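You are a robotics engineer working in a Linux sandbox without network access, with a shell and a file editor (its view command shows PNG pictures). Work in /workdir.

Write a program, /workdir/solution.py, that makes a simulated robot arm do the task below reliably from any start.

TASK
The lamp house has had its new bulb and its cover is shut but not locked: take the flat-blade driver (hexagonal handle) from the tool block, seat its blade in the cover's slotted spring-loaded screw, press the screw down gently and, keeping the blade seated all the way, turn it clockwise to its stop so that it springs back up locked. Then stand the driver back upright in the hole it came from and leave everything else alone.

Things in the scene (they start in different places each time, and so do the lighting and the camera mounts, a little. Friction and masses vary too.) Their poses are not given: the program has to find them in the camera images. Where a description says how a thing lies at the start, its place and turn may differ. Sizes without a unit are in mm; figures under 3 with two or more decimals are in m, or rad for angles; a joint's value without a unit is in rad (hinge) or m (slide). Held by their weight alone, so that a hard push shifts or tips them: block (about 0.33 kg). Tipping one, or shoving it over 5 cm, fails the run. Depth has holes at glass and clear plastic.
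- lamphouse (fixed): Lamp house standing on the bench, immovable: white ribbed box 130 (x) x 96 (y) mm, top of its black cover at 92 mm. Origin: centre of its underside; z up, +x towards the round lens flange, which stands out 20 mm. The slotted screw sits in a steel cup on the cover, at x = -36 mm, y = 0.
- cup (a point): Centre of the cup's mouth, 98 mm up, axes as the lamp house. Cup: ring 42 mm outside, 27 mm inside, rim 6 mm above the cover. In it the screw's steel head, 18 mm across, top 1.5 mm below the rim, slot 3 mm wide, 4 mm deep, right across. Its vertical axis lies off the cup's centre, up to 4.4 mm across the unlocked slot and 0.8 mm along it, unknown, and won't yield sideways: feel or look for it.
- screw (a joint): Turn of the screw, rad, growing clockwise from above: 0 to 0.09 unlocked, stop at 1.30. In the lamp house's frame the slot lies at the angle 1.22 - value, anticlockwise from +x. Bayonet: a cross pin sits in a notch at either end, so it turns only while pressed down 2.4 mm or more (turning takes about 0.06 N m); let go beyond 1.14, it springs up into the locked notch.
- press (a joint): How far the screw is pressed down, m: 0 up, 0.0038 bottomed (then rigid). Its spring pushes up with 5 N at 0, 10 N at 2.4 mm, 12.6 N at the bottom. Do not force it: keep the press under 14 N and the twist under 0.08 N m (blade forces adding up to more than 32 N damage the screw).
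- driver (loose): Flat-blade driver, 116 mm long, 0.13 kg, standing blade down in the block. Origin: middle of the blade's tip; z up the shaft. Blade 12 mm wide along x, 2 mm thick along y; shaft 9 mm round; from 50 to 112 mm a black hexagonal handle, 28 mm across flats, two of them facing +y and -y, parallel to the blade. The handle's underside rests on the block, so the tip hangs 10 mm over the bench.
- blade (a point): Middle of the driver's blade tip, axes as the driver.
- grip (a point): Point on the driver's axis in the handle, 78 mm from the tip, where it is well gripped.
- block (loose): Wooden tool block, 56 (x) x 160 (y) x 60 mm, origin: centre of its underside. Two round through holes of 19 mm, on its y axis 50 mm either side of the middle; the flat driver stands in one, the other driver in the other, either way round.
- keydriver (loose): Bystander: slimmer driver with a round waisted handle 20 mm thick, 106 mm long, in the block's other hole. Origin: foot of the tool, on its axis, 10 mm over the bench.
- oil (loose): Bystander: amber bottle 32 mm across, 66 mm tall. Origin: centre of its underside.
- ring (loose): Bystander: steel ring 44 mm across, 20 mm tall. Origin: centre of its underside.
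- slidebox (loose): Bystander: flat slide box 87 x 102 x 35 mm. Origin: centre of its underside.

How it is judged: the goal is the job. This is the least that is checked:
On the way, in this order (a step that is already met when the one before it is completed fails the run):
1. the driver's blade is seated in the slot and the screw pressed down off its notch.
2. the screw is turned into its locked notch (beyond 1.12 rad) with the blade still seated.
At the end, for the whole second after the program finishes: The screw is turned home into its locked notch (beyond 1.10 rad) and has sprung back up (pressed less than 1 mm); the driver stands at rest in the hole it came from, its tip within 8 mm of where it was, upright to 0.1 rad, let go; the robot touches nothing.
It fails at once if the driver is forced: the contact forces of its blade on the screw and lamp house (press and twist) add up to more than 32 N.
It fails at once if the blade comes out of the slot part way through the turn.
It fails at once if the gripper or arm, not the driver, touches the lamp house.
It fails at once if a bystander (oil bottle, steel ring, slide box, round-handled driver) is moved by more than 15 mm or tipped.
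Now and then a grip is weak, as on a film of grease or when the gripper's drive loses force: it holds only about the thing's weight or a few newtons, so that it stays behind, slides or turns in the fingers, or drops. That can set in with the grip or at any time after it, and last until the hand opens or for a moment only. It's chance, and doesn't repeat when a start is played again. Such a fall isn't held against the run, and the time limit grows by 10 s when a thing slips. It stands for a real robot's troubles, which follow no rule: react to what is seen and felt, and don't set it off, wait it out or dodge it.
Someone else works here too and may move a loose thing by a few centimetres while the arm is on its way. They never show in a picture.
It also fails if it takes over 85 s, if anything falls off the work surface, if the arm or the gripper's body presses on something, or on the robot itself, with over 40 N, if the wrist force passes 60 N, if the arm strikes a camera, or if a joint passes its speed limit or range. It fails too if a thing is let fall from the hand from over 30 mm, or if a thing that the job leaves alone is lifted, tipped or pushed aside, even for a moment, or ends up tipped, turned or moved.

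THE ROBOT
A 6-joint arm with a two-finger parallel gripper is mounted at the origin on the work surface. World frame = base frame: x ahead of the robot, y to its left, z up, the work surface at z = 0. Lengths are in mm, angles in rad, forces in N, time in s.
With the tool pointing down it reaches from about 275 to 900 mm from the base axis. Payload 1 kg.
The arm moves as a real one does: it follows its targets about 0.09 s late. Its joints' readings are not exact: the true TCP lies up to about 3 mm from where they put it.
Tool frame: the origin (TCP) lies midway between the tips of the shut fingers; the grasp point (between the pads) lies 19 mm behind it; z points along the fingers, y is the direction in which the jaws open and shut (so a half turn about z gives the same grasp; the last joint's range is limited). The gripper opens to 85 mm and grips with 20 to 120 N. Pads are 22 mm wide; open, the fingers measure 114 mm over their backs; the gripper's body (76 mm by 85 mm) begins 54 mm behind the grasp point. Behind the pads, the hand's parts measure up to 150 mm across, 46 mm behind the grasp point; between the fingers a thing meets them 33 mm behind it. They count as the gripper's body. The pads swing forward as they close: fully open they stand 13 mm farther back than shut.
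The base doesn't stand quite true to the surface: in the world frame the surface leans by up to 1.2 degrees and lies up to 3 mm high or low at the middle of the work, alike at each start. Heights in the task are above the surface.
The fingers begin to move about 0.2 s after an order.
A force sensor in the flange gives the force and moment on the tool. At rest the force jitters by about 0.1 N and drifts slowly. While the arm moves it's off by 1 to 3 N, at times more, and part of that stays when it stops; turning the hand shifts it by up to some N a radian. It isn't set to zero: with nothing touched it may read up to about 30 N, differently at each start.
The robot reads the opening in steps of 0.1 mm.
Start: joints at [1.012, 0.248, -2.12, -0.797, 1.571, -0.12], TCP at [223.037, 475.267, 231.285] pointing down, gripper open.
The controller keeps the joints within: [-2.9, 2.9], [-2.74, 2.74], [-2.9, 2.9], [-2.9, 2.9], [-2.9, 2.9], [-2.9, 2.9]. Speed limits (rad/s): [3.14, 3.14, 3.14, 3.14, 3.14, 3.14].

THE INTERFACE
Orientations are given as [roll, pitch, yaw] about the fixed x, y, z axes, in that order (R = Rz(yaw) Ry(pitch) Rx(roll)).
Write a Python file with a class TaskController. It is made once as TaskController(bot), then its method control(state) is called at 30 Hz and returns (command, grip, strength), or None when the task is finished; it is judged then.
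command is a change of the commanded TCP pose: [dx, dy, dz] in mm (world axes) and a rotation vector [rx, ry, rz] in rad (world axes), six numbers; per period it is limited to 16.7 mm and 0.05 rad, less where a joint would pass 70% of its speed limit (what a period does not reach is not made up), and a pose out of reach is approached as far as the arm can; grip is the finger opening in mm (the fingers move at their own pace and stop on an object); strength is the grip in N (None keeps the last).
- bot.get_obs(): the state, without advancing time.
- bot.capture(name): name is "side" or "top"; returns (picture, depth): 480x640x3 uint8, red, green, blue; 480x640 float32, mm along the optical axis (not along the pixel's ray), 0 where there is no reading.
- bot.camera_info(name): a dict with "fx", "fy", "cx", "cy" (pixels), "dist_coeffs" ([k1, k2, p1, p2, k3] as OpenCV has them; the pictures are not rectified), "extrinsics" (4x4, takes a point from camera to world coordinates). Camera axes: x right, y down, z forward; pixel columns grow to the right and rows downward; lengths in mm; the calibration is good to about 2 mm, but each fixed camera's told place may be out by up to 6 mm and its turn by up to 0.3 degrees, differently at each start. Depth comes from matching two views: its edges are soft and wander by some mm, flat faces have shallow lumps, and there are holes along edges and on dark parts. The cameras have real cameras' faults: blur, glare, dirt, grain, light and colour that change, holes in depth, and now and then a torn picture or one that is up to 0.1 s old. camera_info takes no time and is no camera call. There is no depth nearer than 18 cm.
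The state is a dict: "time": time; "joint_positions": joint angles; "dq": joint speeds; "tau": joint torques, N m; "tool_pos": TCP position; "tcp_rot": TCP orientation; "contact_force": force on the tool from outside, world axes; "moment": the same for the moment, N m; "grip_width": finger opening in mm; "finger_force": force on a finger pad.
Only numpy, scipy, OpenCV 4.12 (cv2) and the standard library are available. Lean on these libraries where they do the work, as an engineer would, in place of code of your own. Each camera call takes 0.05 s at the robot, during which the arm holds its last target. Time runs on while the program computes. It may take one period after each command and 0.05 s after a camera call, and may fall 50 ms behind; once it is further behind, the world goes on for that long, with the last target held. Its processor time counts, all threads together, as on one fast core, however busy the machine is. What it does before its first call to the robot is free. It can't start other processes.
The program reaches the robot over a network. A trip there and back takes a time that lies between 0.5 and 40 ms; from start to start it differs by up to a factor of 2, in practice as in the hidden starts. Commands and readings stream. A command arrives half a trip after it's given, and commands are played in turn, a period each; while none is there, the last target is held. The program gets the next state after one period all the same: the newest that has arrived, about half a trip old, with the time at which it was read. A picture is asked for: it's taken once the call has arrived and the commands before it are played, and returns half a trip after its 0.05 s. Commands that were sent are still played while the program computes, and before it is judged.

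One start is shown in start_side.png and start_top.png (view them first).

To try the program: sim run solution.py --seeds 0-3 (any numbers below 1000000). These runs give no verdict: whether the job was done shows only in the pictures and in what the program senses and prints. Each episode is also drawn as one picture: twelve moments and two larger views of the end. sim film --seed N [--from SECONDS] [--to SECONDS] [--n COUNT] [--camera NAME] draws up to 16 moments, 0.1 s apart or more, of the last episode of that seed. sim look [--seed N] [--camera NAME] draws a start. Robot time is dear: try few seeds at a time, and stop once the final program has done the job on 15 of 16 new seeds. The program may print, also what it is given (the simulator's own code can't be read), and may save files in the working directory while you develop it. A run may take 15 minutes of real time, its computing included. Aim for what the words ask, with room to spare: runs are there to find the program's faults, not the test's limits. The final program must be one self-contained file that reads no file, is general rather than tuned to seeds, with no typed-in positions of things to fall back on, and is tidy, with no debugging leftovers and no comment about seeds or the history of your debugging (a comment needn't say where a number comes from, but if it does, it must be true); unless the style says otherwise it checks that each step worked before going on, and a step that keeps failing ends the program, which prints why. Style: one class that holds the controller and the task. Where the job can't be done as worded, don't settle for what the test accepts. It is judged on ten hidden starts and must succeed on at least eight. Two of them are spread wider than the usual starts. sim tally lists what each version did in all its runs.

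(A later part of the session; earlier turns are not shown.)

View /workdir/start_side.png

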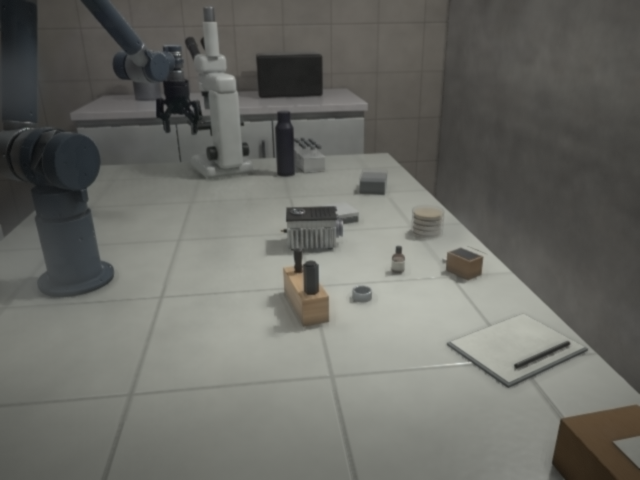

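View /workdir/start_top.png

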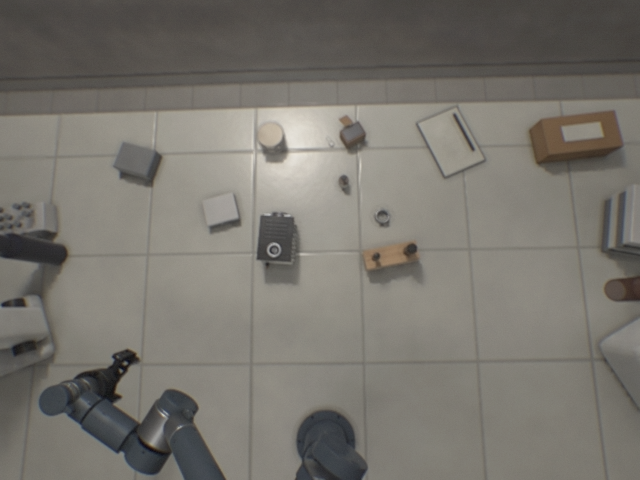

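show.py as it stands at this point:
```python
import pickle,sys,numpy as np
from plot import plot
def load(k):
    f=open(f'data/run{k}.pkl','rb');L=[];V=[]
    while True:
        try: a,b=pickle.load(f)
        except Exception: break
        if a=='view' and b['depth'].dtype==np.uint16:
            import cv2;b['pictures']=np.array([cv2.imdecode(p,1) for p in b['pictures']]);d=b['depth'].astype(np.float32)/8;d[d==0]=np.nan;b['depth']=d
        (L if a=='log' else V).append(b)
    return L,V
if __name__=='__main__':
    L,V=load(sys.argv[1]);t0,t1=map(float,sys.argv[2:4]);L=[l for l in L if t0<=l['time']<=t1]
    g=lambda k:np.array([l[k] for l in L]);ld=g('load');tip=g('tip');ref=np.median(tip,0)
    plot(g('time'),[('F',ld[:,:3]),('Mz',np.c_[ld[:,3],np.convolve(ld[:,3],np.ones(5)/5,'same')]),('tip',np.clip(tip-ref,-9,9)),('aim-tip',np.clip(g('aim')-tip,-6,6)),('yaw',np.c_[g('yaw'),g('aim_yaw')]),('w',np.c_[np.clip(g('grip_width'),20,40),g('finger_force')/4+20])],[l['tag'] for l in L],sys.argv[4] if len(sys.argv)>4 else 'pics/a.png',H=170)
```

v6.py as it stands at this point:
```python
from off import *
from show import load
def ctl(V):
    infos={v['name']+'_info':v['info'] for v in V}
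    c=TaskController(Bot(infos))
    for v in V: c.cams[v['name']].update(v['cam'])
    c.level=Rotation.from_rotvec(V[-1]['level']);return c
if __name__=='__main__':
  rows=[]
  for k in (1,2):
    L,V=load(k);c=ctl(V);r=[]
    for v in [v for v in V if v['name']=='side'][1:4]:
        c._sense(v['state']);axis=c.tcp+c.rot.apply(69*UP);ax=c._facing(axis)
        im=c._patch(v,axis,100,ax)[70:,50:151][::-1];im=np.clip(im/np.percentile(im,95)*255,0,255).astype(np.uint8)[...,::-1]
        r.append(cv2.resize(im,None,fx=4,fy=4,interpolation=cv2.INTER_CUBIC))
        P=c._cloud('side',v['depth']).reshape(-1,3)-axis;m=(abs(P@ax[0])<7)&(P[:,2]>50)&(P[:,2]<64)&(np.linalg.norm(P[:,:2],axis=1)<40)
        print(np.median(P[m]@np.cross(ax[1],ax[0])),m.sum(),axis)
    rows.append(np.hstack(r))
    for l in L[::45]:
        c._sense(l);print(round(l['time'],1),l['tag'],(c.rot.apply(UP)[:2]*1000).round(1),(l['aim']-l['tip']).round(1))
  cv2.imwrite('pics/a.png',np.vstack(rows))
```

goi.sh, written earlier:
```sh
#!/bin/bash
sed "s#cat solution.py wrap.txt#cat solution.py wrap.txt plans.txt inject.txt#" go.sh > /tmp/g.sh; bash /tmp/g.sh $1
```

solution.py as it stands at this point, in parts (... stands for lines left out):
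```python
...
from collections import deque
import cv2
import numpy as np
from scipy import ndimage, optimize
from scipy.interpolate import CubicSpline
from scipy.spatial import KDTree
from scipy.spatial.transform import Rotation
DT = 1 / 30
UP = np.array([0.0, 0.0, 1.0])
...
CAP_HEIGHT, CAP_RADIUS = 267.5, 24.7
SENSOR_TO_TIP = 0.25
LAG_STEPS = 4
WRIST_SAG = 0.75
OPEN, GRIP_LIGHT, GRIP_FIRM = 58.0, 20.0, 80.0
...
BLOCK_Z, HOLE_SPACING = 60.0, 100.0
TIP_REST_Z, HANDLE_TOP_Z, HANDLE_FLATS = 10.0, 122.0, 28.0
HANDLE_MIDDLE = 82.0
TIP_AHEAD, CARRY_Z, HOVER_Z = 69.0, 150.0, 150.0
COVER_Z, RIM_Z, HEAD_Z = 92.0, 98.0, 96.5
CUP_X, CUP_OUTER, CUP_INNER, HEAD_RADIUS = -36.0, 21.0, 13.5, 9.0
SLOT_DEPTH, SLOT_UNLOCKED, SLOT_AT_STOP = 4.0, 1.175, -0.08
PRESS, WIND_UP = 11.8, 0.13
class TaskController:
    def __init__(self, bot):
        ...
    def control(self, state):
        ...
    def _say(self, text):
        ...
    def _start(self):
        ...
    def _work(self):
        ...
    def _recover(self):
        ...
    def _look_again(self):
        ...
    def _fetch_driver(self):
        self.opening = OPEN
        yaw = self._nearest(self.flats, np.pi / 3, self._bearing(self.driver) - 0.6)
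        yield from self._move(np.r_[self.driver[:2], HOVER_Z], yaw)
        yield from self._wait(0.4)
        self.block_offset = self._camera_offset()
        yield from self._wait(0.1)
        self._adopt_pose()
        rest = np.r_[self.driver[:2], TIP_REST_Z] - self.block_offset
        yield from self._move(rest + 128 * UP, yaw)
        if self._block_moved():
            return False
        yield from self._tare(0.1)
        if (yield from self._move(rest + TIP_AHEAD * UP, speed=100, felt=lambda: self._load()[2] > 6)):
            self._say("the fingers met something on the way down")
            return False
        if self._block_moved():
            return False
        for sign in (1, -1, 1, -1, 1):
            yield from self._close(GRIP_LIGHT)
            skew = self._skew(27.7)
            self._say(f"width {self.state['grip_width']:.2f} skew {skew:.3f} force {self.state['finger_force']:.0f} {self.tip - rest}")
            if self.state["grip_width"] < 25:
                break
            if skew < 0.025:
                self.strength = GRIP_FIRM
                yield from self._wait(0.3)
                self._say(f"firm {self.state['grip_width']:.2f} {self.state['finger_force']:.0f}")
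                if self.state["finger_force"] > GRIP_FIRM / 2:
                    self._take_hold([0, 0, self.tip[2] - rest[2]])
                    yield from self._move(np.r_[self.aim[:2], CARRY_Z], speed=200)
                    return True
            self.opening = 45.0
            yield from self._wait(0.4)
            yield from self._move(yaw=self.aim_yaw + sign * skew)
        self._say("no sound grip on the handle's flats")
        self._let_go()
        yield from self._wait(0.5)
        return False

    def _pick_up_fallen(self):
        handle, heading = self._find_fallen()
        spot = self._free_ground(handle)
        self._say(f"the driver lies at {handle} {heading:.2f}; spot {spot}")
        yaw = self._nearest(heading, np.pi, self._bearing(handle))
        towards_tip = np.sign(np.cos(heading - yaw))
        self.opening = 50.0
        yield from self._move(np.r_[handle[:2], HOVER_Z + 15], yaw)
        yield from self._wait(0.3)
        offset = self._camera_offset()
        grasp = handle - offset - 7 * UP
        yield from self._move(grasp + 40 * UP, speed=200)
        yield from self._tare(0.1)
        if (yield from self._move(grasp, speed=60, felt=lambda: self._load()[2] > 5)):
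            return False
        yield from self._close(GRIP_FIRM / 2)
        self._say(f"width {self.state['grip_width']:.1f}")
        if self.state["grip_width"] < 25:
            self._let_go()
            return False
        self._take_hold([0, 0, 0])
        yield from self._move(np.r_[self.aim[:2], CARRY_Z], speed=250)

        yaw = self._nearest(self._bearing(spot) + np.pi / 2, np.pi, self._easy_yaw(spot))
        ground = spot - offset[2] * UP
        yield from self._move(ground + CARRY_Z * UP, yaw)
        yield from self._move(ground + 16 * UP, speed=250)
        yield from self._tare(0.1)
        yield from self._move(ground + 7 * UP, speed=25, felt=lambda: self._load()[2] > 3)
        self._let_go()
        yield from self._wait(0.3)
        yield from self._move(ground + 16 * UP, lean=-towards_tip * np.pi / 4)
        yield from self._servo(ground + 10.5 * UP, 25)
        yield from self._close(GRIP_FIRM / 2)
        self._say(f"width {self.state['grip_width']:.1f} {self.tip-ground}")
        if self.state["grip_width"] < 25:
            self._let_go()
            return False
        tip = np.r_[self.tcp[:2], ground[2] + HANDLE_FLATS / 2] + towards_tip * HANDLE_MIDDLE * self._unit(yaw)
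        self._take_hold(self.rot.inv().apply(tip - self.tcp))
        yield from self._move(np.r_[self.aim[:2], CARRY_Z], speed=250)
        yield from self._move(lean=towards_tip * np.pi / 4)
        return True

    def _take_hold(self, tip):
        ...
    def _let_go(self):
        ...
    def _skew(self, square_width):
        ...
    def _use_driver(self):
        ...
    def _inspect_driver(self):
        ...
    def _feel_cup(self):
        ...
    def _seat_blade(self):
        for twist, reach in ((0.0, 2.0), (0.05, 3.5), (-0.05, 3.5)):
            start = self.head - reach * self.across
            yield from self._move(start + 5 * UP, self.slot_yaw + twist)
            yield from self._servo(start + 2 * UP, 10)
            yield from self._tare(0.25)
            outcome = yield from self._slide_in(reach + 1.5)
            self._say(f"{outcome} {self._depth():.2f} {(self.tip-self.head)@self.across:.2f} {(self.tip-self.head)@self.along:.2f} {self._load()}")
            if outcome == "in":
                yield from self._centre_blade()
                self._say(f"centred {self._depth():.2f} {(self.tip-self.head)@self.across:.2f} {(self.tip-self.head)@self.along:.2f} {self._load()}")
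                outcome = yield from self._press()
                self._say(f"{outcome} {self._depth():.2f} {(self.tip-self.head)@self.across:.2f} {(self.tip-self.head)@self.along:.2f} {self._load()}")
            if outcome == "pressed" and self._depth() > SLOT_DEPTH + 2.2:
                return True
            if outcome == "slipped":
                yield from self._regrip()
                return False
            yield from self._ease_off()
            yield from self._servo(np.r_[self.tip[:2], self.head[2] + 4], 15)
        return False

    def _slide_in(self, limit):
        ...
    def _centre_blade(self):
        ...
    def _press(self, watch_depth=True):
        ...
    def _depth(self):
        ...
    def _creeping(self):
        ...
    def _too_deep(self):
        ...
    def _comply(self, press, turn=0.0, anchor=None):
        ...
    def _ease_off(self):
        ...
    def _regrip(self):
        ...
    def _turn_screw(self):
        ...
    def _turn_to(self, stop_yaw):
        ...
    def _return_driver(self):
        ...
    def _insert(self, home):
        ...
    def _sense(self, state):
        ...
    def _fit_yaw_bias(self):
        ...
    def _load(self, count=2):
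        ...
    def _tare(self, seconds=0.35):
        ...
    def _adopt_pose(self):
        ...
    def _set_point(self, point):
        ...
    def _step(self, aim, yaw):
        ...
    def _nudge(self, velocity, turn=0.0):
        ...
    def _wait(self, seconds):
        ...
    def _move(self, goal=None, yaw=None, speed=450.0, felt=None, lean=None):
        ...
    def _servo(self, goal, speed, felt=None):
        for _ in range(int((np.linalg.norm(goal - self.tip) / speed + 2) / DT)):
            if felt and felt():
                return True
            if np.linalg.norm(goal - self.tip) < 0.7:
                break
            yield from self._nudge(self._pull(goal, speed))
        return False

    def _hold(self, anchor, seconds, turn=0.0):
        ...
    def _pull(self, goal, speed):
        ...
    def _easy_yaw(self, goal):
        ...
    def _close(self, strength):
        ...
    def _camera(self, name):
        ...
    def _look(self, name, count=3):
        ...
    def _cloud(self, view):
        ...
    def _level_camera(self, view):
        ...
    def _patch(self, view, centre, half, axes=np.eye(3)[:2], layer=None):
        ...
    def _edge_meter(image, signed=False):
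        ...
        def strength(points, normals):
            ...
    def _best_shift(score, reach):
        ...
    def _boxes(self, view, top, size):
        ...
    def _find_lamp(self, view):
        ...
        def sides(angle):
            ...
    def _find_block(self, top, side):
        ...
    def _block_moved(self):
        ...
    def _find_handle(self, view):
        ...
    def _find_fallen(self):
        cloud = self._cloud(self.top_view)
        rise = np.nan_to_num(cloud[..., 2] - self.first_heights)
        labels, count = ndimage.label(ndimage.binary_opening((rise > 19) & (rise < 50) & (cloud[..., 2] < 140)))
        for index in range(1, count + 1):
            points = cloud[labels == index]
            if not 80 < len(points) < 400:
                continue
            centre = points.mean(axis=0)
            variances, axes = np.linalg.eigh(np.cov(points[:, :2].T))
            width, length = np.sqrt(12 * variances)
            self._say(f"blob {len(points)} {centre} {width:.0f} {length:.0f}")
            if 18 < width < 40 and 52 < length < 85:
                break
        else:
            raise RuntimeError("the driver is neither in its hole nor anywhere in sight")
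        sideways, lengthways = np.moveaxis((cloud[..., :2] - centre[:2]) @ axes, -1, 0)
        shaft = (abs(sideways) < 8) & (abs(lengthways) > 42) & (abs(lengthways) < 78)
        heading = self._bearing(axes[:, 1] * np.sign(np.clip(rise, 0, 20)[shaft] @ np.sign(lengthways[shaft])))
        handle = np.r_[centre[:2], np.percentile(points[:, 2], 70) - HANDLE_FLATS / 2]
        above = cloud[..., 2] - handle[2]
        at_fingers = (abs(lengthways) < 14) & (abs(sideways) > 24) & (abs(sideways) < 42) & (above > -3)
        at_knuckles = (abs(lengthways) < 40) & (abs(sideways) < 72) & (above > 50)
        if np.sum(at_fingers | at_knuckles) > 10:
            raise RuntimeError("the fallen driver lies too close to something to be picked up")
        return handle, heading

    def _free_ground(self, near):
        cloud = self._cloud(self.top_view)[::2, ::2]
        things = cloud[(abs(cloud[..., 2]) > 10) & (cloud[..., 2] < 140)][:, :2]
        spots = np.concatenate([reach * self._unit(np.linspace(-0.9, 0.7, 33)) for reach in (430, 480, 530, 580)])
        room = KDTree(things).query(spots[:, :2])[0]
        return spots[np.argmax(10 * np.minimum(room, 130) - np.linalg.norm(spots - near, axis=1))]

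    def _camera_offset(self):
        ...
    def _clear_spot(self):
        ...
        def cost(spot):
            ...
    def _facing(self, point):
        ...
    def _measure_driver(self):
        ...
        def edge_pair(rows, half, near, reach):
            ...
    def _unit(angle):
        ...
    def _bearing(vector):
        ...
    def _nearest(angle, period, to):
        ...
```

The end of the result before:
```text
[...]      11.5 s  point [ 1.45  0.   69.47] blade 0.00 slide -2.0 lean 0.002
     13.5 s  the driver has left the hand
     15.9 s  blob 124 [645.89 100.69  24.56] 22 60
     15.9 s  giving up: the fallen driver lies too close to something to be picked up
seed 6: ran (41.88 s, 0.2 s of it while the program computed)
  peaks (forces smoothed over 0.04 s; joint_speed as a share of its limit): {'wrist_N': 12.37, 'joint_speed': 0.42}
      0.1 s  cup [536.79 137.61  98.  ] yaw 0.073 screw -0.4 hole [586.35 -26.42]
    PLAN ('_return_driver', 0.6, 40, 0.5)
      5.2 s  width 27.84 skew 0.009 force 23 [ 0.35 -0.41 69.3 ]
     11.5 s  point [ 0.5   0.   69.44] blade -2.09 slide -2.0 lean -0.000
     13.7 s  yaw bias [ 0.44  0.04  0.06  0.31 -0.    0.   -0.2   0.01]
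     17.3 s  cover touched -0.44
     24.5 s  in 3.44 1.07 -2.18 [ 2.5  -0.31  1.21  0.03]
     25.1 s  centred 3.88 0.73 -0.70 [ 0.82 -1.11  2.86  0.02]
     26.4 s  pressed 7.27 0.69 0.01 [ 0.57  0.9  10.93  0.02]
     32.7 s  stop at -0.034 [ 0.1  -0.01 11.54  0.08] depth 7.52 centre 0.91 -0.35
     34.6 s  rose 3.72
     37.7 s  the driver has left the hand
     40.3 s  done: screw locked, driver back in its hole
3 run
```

```bash
cd /workdir; cat > v10.py <<'E'
from show import *
import cv2
ims=[]
for k in sys.argv[1:]:
    L,V=load(k);T=[v for v in V if v['name']=='top'];ims.append(np.vstack([cv2.resize(v['pictures'][0][100:400,140:640,::-1],None,fx=1.25,fy=1.25) for v in T[-2:]]))
cv2.imwrite('pics/a.png',np.hstack(ims))
E
python3 v10.py 4 5 6; grep bulk out.txt; sim film --seed 6 --from 36.5 --to 39 --n 12 --camera side
```

View /workdir/pics/a.png

```text
      0.1 s  block bulk [np.int64(33), np.int64(91)] hole [ 629.52 -263.67] driver [ 626.92 -263.07  122.  ] 0.89
     12.2 s  block bulk [np.int64(34), np.int64(0)] hole [ 627.23 -262.24] driver [ 626.92 -263.07  122.  ] 0.89
      0.1 s  block bulk [np.int64(76), np.int64(23)] hole [ 578.66 -218.46] driver [ 578.86 -217.46  122.  ] 0.00
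     15.9 s  block bulk [np.int64(0), np.int64(25)] hole [ 578.73 -217.7 ] driver [ 578.86 -217.46  122.  ] 0.00
      0.1 s  block bulk [np.int64(85), np.int64(34)] hole [586.35 -26.42] driver [583.35 -24.82 122.  ] 0.34
     40.3 s  block bulk [np.int64(85), np.int64(36)] hole [583.41 -25.49] driver [582.61 -24.89 122.  ] 0.89
picture: /workdir/pics/part_0_6.png
```

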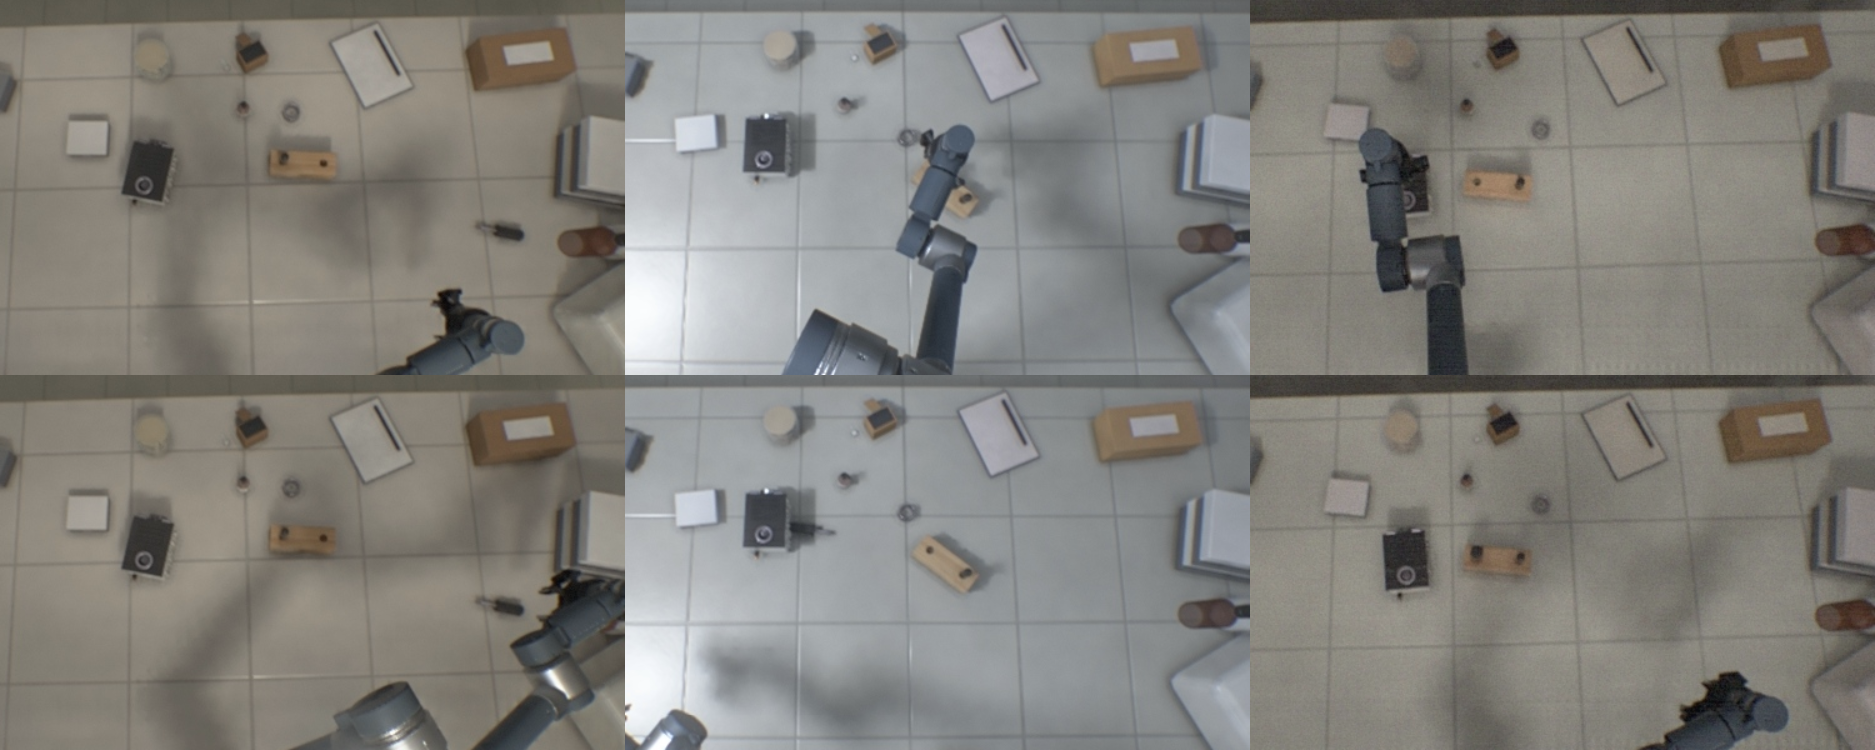

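```bash
cd /workdir; python3 - <<'E'
s=open('solution.py').read()
def rep(a,b):
    global s
    assert a in s,a
    s=s.replace(a,b)
def between(a,b,new):
    global s
    i=s.index(a);j=s.index(b,i);s=s[:i]+new+s[j:]
rep("handle, heading = self._find_fallen()","handle, heading, shift = self._find_fallen()")
between("        yield from self._move(np.r_[handle[:2], HOVER_Z + 15], yaw)","        yield from self._tare(0.1)",'''        grasp = handle + shift * self._unit(heading) - self.block_offset - 7 * UP
        yield from self._move(np.r_[grasp[:2], HOVER_Z], yaw)
        yield from self._move(grasp + 35 * UP, speed=200)
''')
between("        ground = spot - offset","        yield from self._move(ground + 16 * UP, speed",'''        to_tip = towards_tip * self._unit(yaw)
        yield from self._move(spot + shift * to_tip + CARRY_Z * UP, yaw)
        yield from self._wait(0.2)
        ground = spot - self._camera_offset()[2] * UP
''')
rep("self._move(ground + 16 * UP, speed=250)","self._move(ground + shift * to_tip + 17 * UP, speed=250)")
rep("self._move(ground + 7 * UP, speed=25,","self._move(self.aim - 11 * UP, speed=25,")
rep("towards_tip * HANDLE_MIDDLE * self._unit(yaw)","HANDLE_MIDDLE * to_tip")
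between("        at_fingers =","    def _free_ground",'''        lengthways *= np.sign(axes[:, 1] @ self._unit(heading)[:2])
        for shift in (0, 10, 20):
            at_fingers = (abs(lengthways - shift) < 15) & (abs(abs(sideways) - 33) < 9) & (above > -3)
            at_knuckles = (abs(lengthways - shift) < 45) & (abs(sideways) < 75) & (above > 50)
            if np.sum(at_fingers | at_knuckles) < 6:
                return handle, heading, shift
        raise RuntimeError("the fallen driver lies too close to something to be picked up")

''')
open('solution.py','w').write(s)
E
./goi.sh 4-5
```

```text
seed 4: ran (84.63 s, 0.2 s of it while the program computed)
  peaks (forces smoothed over 0.04 s; joint_speed as a share of its limit): {'wrist_N': 11.61, 'joint_speed': 0.57}
      0.1 s  cup [576.32 169.75  98.  ] yaw -0.221 screw -3.2 hole [ 629.52 -263.67]
    PLAN ('_inspect_driver', 0.9, 40, 0.5)
      5.7 s  width 28.13 skew 0.027 force 23 [ 0.33  0.12 69.24]
      7.0 s  width 27.84 skew 0.009 force 22 [ 0.27  0.14 69.16]
     10.3 s  the driver has left the hand
     12.2 s  blob 170 [ 445.68 -719.88   26.47] 24 68
     12.2 s  the driver lies at [ 445.68 -719.88   14.31] 1.30; spot [ 404.09 -416.07    0.  ]
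     16.2 s  width 30.2
     23.7 s  width 30.3 [ 0.41  0.57 10.73]
     32.6 s  down True [ 0.43 -0.53 -4.32]
     40.4 s  width 27.98 skew 0.018 force 24 [ 0.22 -0.72 70.67]
     46.2 s  point [ 0.94  0.   70.82] blade -2.09 slide 1.0 lean 0.005
     48.4 s  yaw bias [-0.24 -0.31  0.31 -0.35 -0.   -0.   -0.04 -0.02]
     52.2 s  cover touched 0.20
     61.2 s  in 3.12 2.08 -2.31 [ 3.26 -1.94  0.04 -0.01]
     62.3 s  centred 2.85 0.62 0.54 [-0.29  0.12  0.04 -0.  ]
     63.9 s  pressed 7.38 0.88 -0.27 [-0.22 -0.71 10.92 -0.  ]
     70.6 s  stop at -0.053 [-0.   -0.01 11.88  0.07] depth 7.95 centre 1.38 0.35
     72.5 s  rose 3.95
     80.3 s  down True [ 0.77 -0.22  0.05]
     83.0 s  done: screw locked, driver back in its hole
seed 5: ran (17.52 s, 0.18 s of it while the program computed)
  peaks (forces smoothed over 0.04 s; joint_speed as a share of its limit): {'wrist_N': 3.25, 'joint_speed': 0.46}
      0.1 s  cup [612.69 185.33  98.  ] yaw -0.017 screw -4.4 hole [ 578.93 -218.36]
    PLAN ('_feel_cup', 1.2, 40, 0.5)
      5.6 s  width 27.70 skew 0.000 force 25 [ 0.39 -0.14 69.31]
     11.4 s  point [ 1.87  0.   69.46] blade 0.00 slide -2.0 lean 0.008
     13.5 s  the driver has left the hand
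     15.9 s  blob 126 [637.52  99.17  25.17] 21 61
     15.9 s  giving up: the fallen driver lies too close to something to be picked up
2 run
```

```bash
cd /workdir; sim film --seed 4 --from 15 --to 38 --n 16 --camera side; python3 - <<'E'
from v6 import *
L,V=load(4);p=None
for l in L:
    if l['tag']!=p: print(round(l['time'],1),l['tag'],end=' | ');p=l['tag']
L,V=load(5);c=ctl(V);T=[v for v in V if v['name']=='top'];h=np.nan_to_num(c._cloud(T[-1])[...,2]);o=np.array([637,99,28.])
a=c._patch(T[-1],o,90).astype(np.uint8)[...,::-1];b=cv2.applyColorMap(np.clip(c._patch(T[-1],o,90,layer=h)*2.5,0,255).astype(np.uint8),cv2.COLORMAP_TURBO)
P=c._cloud(T[-1]).reshape(-1,3);m=np.zeros_like(a)
for p in P[(abs(P[:,:2]-o[:2])<90).all(1)]: m[int(p[1]-o[1]+90),int(p[0]-o[0]+90)]=cv2.applyColorMap(np.uint8([[np.clip(p[2]*2.5,0,255)]]),cv2.COLORMAP_TURBO)[0,0]
cv2.imwrite('pics/a.png',cv2.resize(np.hstack([a,b,cv2.dilate(m,np.ones((2,2)))]),None,fx=3,fy=3))
E
```

View /workdir/pics/a.png

```text
picture: /workdir/pics/part_1_4.png
0.1 fetch_/move | 2.9 fetch_/wait | 3.6 fetch_/move | 4.0 fetch_/tare | 4.2 fetch_/move | 5.2 fetch_/close | 5.7 fetch_/wait | 6.1 fetch_/move | 6.6 fetch_/close | 7.0 fetch_/wait | 7.3 fetch_/move | 8.4 inspec/move | 9.6 inspec/wait | 9.8 inspec/move | 10.3 wait | 10.8 look_a/move | 12.2 pick_u/move | 14.6 pick_u/tare | 14.7 pick_u/move | 15.7 pick_u/close | 16.2 pick_u/move | 18.3 pick_u/wait | 18.5 pick_u/move | 19.6 pick_u/tare | 19.7 pick_u/move | 20.4 pick_u/wait | 20.7 pick_u/move | 21.9 pick_u/servo | 23.2 pick_u/close | 23.7 pick_u/move | 26.5 return/move | 27.4 return/insert | 32.6 return/wait | 33.1 look_a/move | 35.2 fetch_/move | 37.5 fetch_/wait | 38.2 fetch_/move | 38.6 fetch_/tare | 38.8 fetch_/move | 39.8 fetch_/close | 40.4 fetch_/wait | 40.7 fetch_/move | 41.8 inspec/move | 43.0 inspec/wait | 43.2 inspec/move | 44.5 inspec/wait | 44.7 inspec/move | 46.0 inspec/wait | 46.2 feel_c/move | 48.4 feel_c/wait | 48.7 feel_c/tare | 48.9 feel_c/move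 | 50.8 feel_c/tare | 51.2 feel_c/servo | 53.0 feel_c/tare | 53.2 feel_c/servo | 54.0 feel_c/move | 54.9 feel_c/servo | 55.8 feel_c/tare | 56.1 feel_c/servo | 56.9 feel_c/move | 57.3 seat_b/move | 57.8 seat_b/servo | 58.4 seat_b/tare | 58.6 seat_b/slide_ | 61.2 seat_b/centre | 62.3 seat_b/press | 63.9 turn_s/turn_t | 70.6 turn_s/comply | 70.9 turn_s/ease_o | 72.5 turn_s/servo | 73.3 move | 74.1 return/move | 75.4 return/insert | 80.3 return/wait | 80.8 look_a/move | 83.0  |
```

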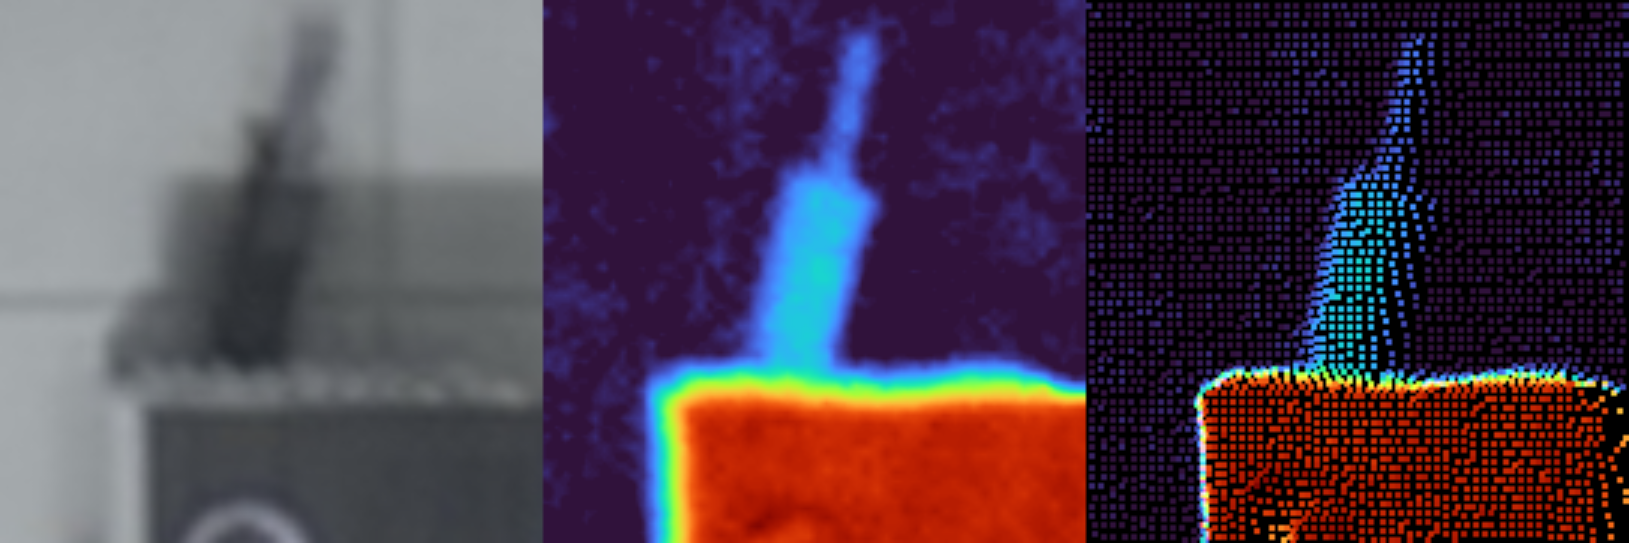

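View /workdir/pics/part_1_4.png

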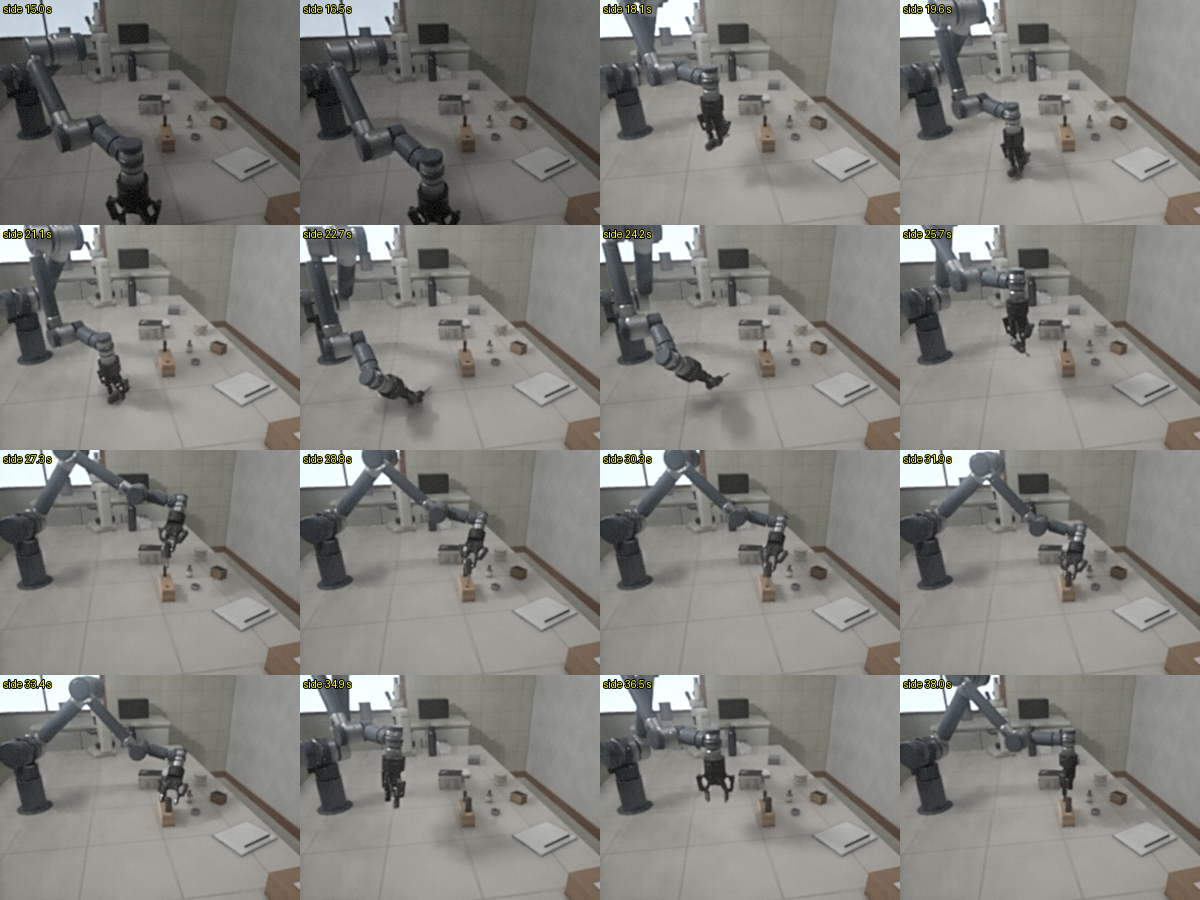

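```bash
cd /workdir; python3 - <<'E'
s=open('solution.py').read()
def rep(a,b):
    global s
    assert a in s,a
    s=s.replace(a,b)
def between(a,b,new):
    global s
    i=s.index(a);j=s.index(b,i);s=s[:i]+new+s[j:]
rep("for shift in (0, 10, 20):","for shift in (0, 8, 16, 24):")
rep('''            at_knuckles = (abs(lengthways - shift) < 45) & (abs(sideways) < 75) & (above > 50)
            if np.sum(at_fingers | at_knuckles) < 6:''','''            at_knuckles = (abs(lengthways - shift) < 27) & (abs(sideways) < 78) & (above > 40)
            at_body = (np.hypot(lengthways - shift, sideways) < 48) & (above > 55)
            if np.sum(at_fingers | at_knuckles | at_body) < 4:''')
rep("np.linalg.norm(goal - self.tip) < 0.7","np.linalg.norm(goal - self.tip) < 1.0")
rep("self._servo(start + 2 * UP, 10)","self._servo(start + 1.5 * UP, 10)")
open('solution.py','w').write(s)
E
echo "PLANS={576.3:('_slide_in',0.0,27.9,20),612.7:('_turn_to',1.5,27.9,20),536.8:('_press',0.5,27.9,20),545.6:('_fetch_driver',0.0,28.3,20)}" > plans.txt; ./goi.sh 4-7
```

```text
seed 4: ran (57.97 s, 0.18 s of it while the program computed)
  peaks (forces smoothed over 0.04 s; joint_speed as a share of its limit): {'wrist_N': 12.05, 'joint_speed': 0.42}
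      0.1 s  cup [576.32 169.75  98.  ] yaw -0.221 screw -3.2 hole [ 629.52 -263.67]
    PLAN ('_slide_in', 0.0, 27.9, 20)
      5.7 s  width 28.13 skew 0.027 force 23 [ 0.34  0.13 69.24]
      7.0 s  width 27.84 skew 0.009 force 22 [ 0.27  0.13 69.14]
     12.8 s  point [ 2.35  0.   69.29] blade -2.09 slide 1.0 lean 0.011
     15.0 s  yaw bias [-0.22 -0.31  0.41 -0.4  -0.    0.   -0.04 -0.02]
     18.5 s  cover touched 0.62
     26.7 s  in 3.09 1.87 -1.15 [ 1.15 -0.69  1.96  0.01]
     27.2 s  centred 4.25 2.56 -0.36 [-0.26 -0.07  1.61 -0.  ]
     28.6 s  pressed 7.82 2.92 -0.34 [ 0.07  0.67 10.95  0.03]
     28.6 s  slipped at 1.386 [ 0.08  0.67 10.72  0.02] depth 7.82 centre 2.92 -0.34
     28.6 s  the driver slipped in the fingers: gripping it afresh
     39.0 s  stop at 0.010 [ 0.09  0.02 11.41  0.07] depth 7.80 centre 2.73 2.75
     41.1 s  rose 4.16
     48.0 s  point [ 4.33  0.   68.07] blade -2.09 slide 0.0 lean 0.059
     53.7 s  down True [0.66 0.09 1.21]
     56.4 s  done: screw locked, driver back in its hole
seed 5: ran (56.28 s, 0.19 s of it while the program computed)
  peaks (forces smoothed over 0.04 s; joint_speed as a share of its limit): {'wrist_N': 11.47, 'joint_speed': 0.46}
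      0.1 s  cup [612.7 185.4  98. ] yaw -0.014 screw -4.4 hole [ 578.66 -218.46]
    PLAN ('_turn_to', 1.5, 27.9, 20)
      5.6 s  width 27.70 skew 0.000 force 25 [ 0.41 -0.14 69.34]
     11.5 s  point [ 1.45  0.   69.47] blade 0.00 slide -2.0 lean 0.002
     13.7 s  yaw bias [ 0.62 -0.31  0.27  0.57  0.   -0.    0.13  0.36]
     17.2 s  cover touched 0.28
     25.0 s  in 3.34 0.89 -2.29 [ 1.99 -0.65  1.23  0.01]
     25.7 s  centred 3.99 0.78 0.19 [ 0.57 -0.94  2.8   0.01]
     27.1 s  pressed 7.30 0.70 -0.07 [ 0.13  0.6  10.92 -0.01]
     28.9 s  slipped at 0.824 [-0.38  0.38 12.07  0.05] depth 8.09 centre 0.70 -0.12
     28.9 s  the driver slipped in the fingers: gripping it afresh
     37.3 s  stop at 0.012 [-0.85 -0.12 12.47  0.07] depth 7.96 centre 2.07 0.13
     39.2 s  rose 4.12
     46.1 s  point [ 3.36  0.   68.71] blade 0.00 slide 0.0 lean -0.011
     52.0 s  down True [0.65 0.   0.07]
     54.7 s  done: screw locked, driver back in its hole
seed 6: ran (56.32 s, 0.19 s of it while the program computed)
  peaks (forces smoothed over 0.04 s; joint_speed as a share of its limit): {'wrist_N': 10.62, 'joint_speed': 0.42}
      0.1 s  cup [536.79 137.61  98.  ] yaw 0.073 screw -0.4 hole [586.35 -26.42]
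    PLAN ('_press', 0.5, 27.9, 20)
      5.2 s  width 27.84 skew 0.009 force 23 [ 0.35 -0.41 69.29]
     11.5 s  point [ 0.37  0.   69.43] blade -2.09 slide -2.0 lean -0.001
     13.7 s  yaw bias [ 0.43  0.04  0.04  0.31 -0.    0.   -0.2   0.  ]
     17.3 s  cover touched -0.34
     24.4 s  in 3.29 1.01 -2.00 [ 2.41 -0.25  1.98  0.02]
     25.1 s  centred 3.89 0.68 -0.69 [ 0.55 -1.17  3.33  0.01]
     26.4 s  pressed 7.43 0.66 -0.02 [ 0.55  0.9  10.81  0.01]
     26.4 s  slipped at 1.387 [ 0.59  0.93 10.79  0.01] depth 7.43 centre 0.66 -0.02
     26.4 s  the driver slipped in the fingers: gripping it afresh
     37.0 s  stop at -0.019 [-0.05  0.07 11.94  0.08] depth 7.97 centre 1.37 0.47
     39.0 s  rose 3.94
     45.9 s  point [ 0.73  0.   66.  ] blade -2.09 slide -3.0 lean 0.036
     51.8 s  down True [0.69 0.   3.47]
     54.7 s  done: screw locked, driver back in its hole
seed 7: ran (10.09 s, 0.19 s of it while the program computed)
  peaks (forces smoothed over 0.04 s; joint_speed as a share of its limit): {'wrist_N': 2.29, 'joint_speed': 0.34}
    /workdir/dev.py:776: RuntimeWarning: Mean of empty slice.
      profile = CubicSpline(np.arange(slope.shape[1]), slope[foot + rows[0]:foot + rows[1]].mean(axis=0))
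    numpy/_core/_methods.py:136: RuntimeWarning: invalid value encountered in divide
      ret = um.true_divide(
    Traceback (most recent call last):
      File "/workdir/dev.py", line 813, in control
        try: r=super().control(st)
               ~~~~~~~~~~~~~~~^^^^
      File "/workdir/dev.py", line 52, in control
        return next(self.steps), self.opening, self.strength
               ~~~~^^^^^^^^^^^^
      File "/workdir/dev.py", line 74, in _start
        yield from self._work()
      File "/workdir/dev.py", line 85, in _work
        yield from self._use_driver()
      File "/workdir/dev.py", line 202, in _use_driver
        if not (yield from self._inspect_driver()):
                ^^^^^^^^^^^^^^^^^^^^^^^^^^^^^^^^^
      File "/workdir/dev.py", line 219, in _inspect_driver
      File "/workdir/dev.py", line 780, in _measure_driver
        _, handle = edge_pair((2, 7), 13.7, middle, 3)
                    ~~~~~~~~~^^^^^^^^^^^^^^^^^^^^^^^^^
      File "/workdir/dev.py", line 776, in edge_pair
        profile = CubicSpline(np.arange(slope.shape[1]), slope[foot + rows[0]:foot + rows[1]].mean(axis=0))
    ValueError: `y` must contain only finite values.
      0.1 s  cup [545.63 208.83  98.  ] yaw -0.074 screw 0.4 hole [ 414.25 -245.33]
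    PLAN ('_fetch_driver', 0.0, 28.3, 20)
      5.9 s  width 27.70 skew 0.000 force 24 [-0.05 -0.47 69.02]
    Traceback (most recent call last):
      File "/workdir/dev.py", line 813, in control
        try: r=super().control(st)
               ~~~~~~~~~~~~~~~^^^^
      File "/workdir/dev.py", line 52, in control
        return next(self.steps), self.opening, self.strength
               ~~~~^^^^^^^^^^^^
      File "/workdir/dev.py", line 74, in _start
        yield from self._work()
      File "/workdir/dev.py", line 85, in _work
        yield from self._use_driver()
      File "/workdir/dev.py", line 202, in _use_driver
        if not (yield from self._inspect_driver()):
                ^^^^^^^^^^^^^^^^^^^^^^^^^^^^^^^^^
      File "/workdir/dev.py", line 219, in _inspect_driver
      File "/workdir/dev.py", line 780, in _measure_driver
        _, handle = edge_pair((2, 7), 13.7, middle, 3)
                    ~~~~~~~~~^^^^^^^^^^^^^^^^^^^^^^^^^
      File "/workdir/dev.py", line 776, in edge_pair
        profile = CubicSpline(np.arange(slope.shape[1]), slope[foot + rows[0]:foot + rows[1]].mean(axis=0))
    ValueError: `y` must contain only finite values.
4 run
```

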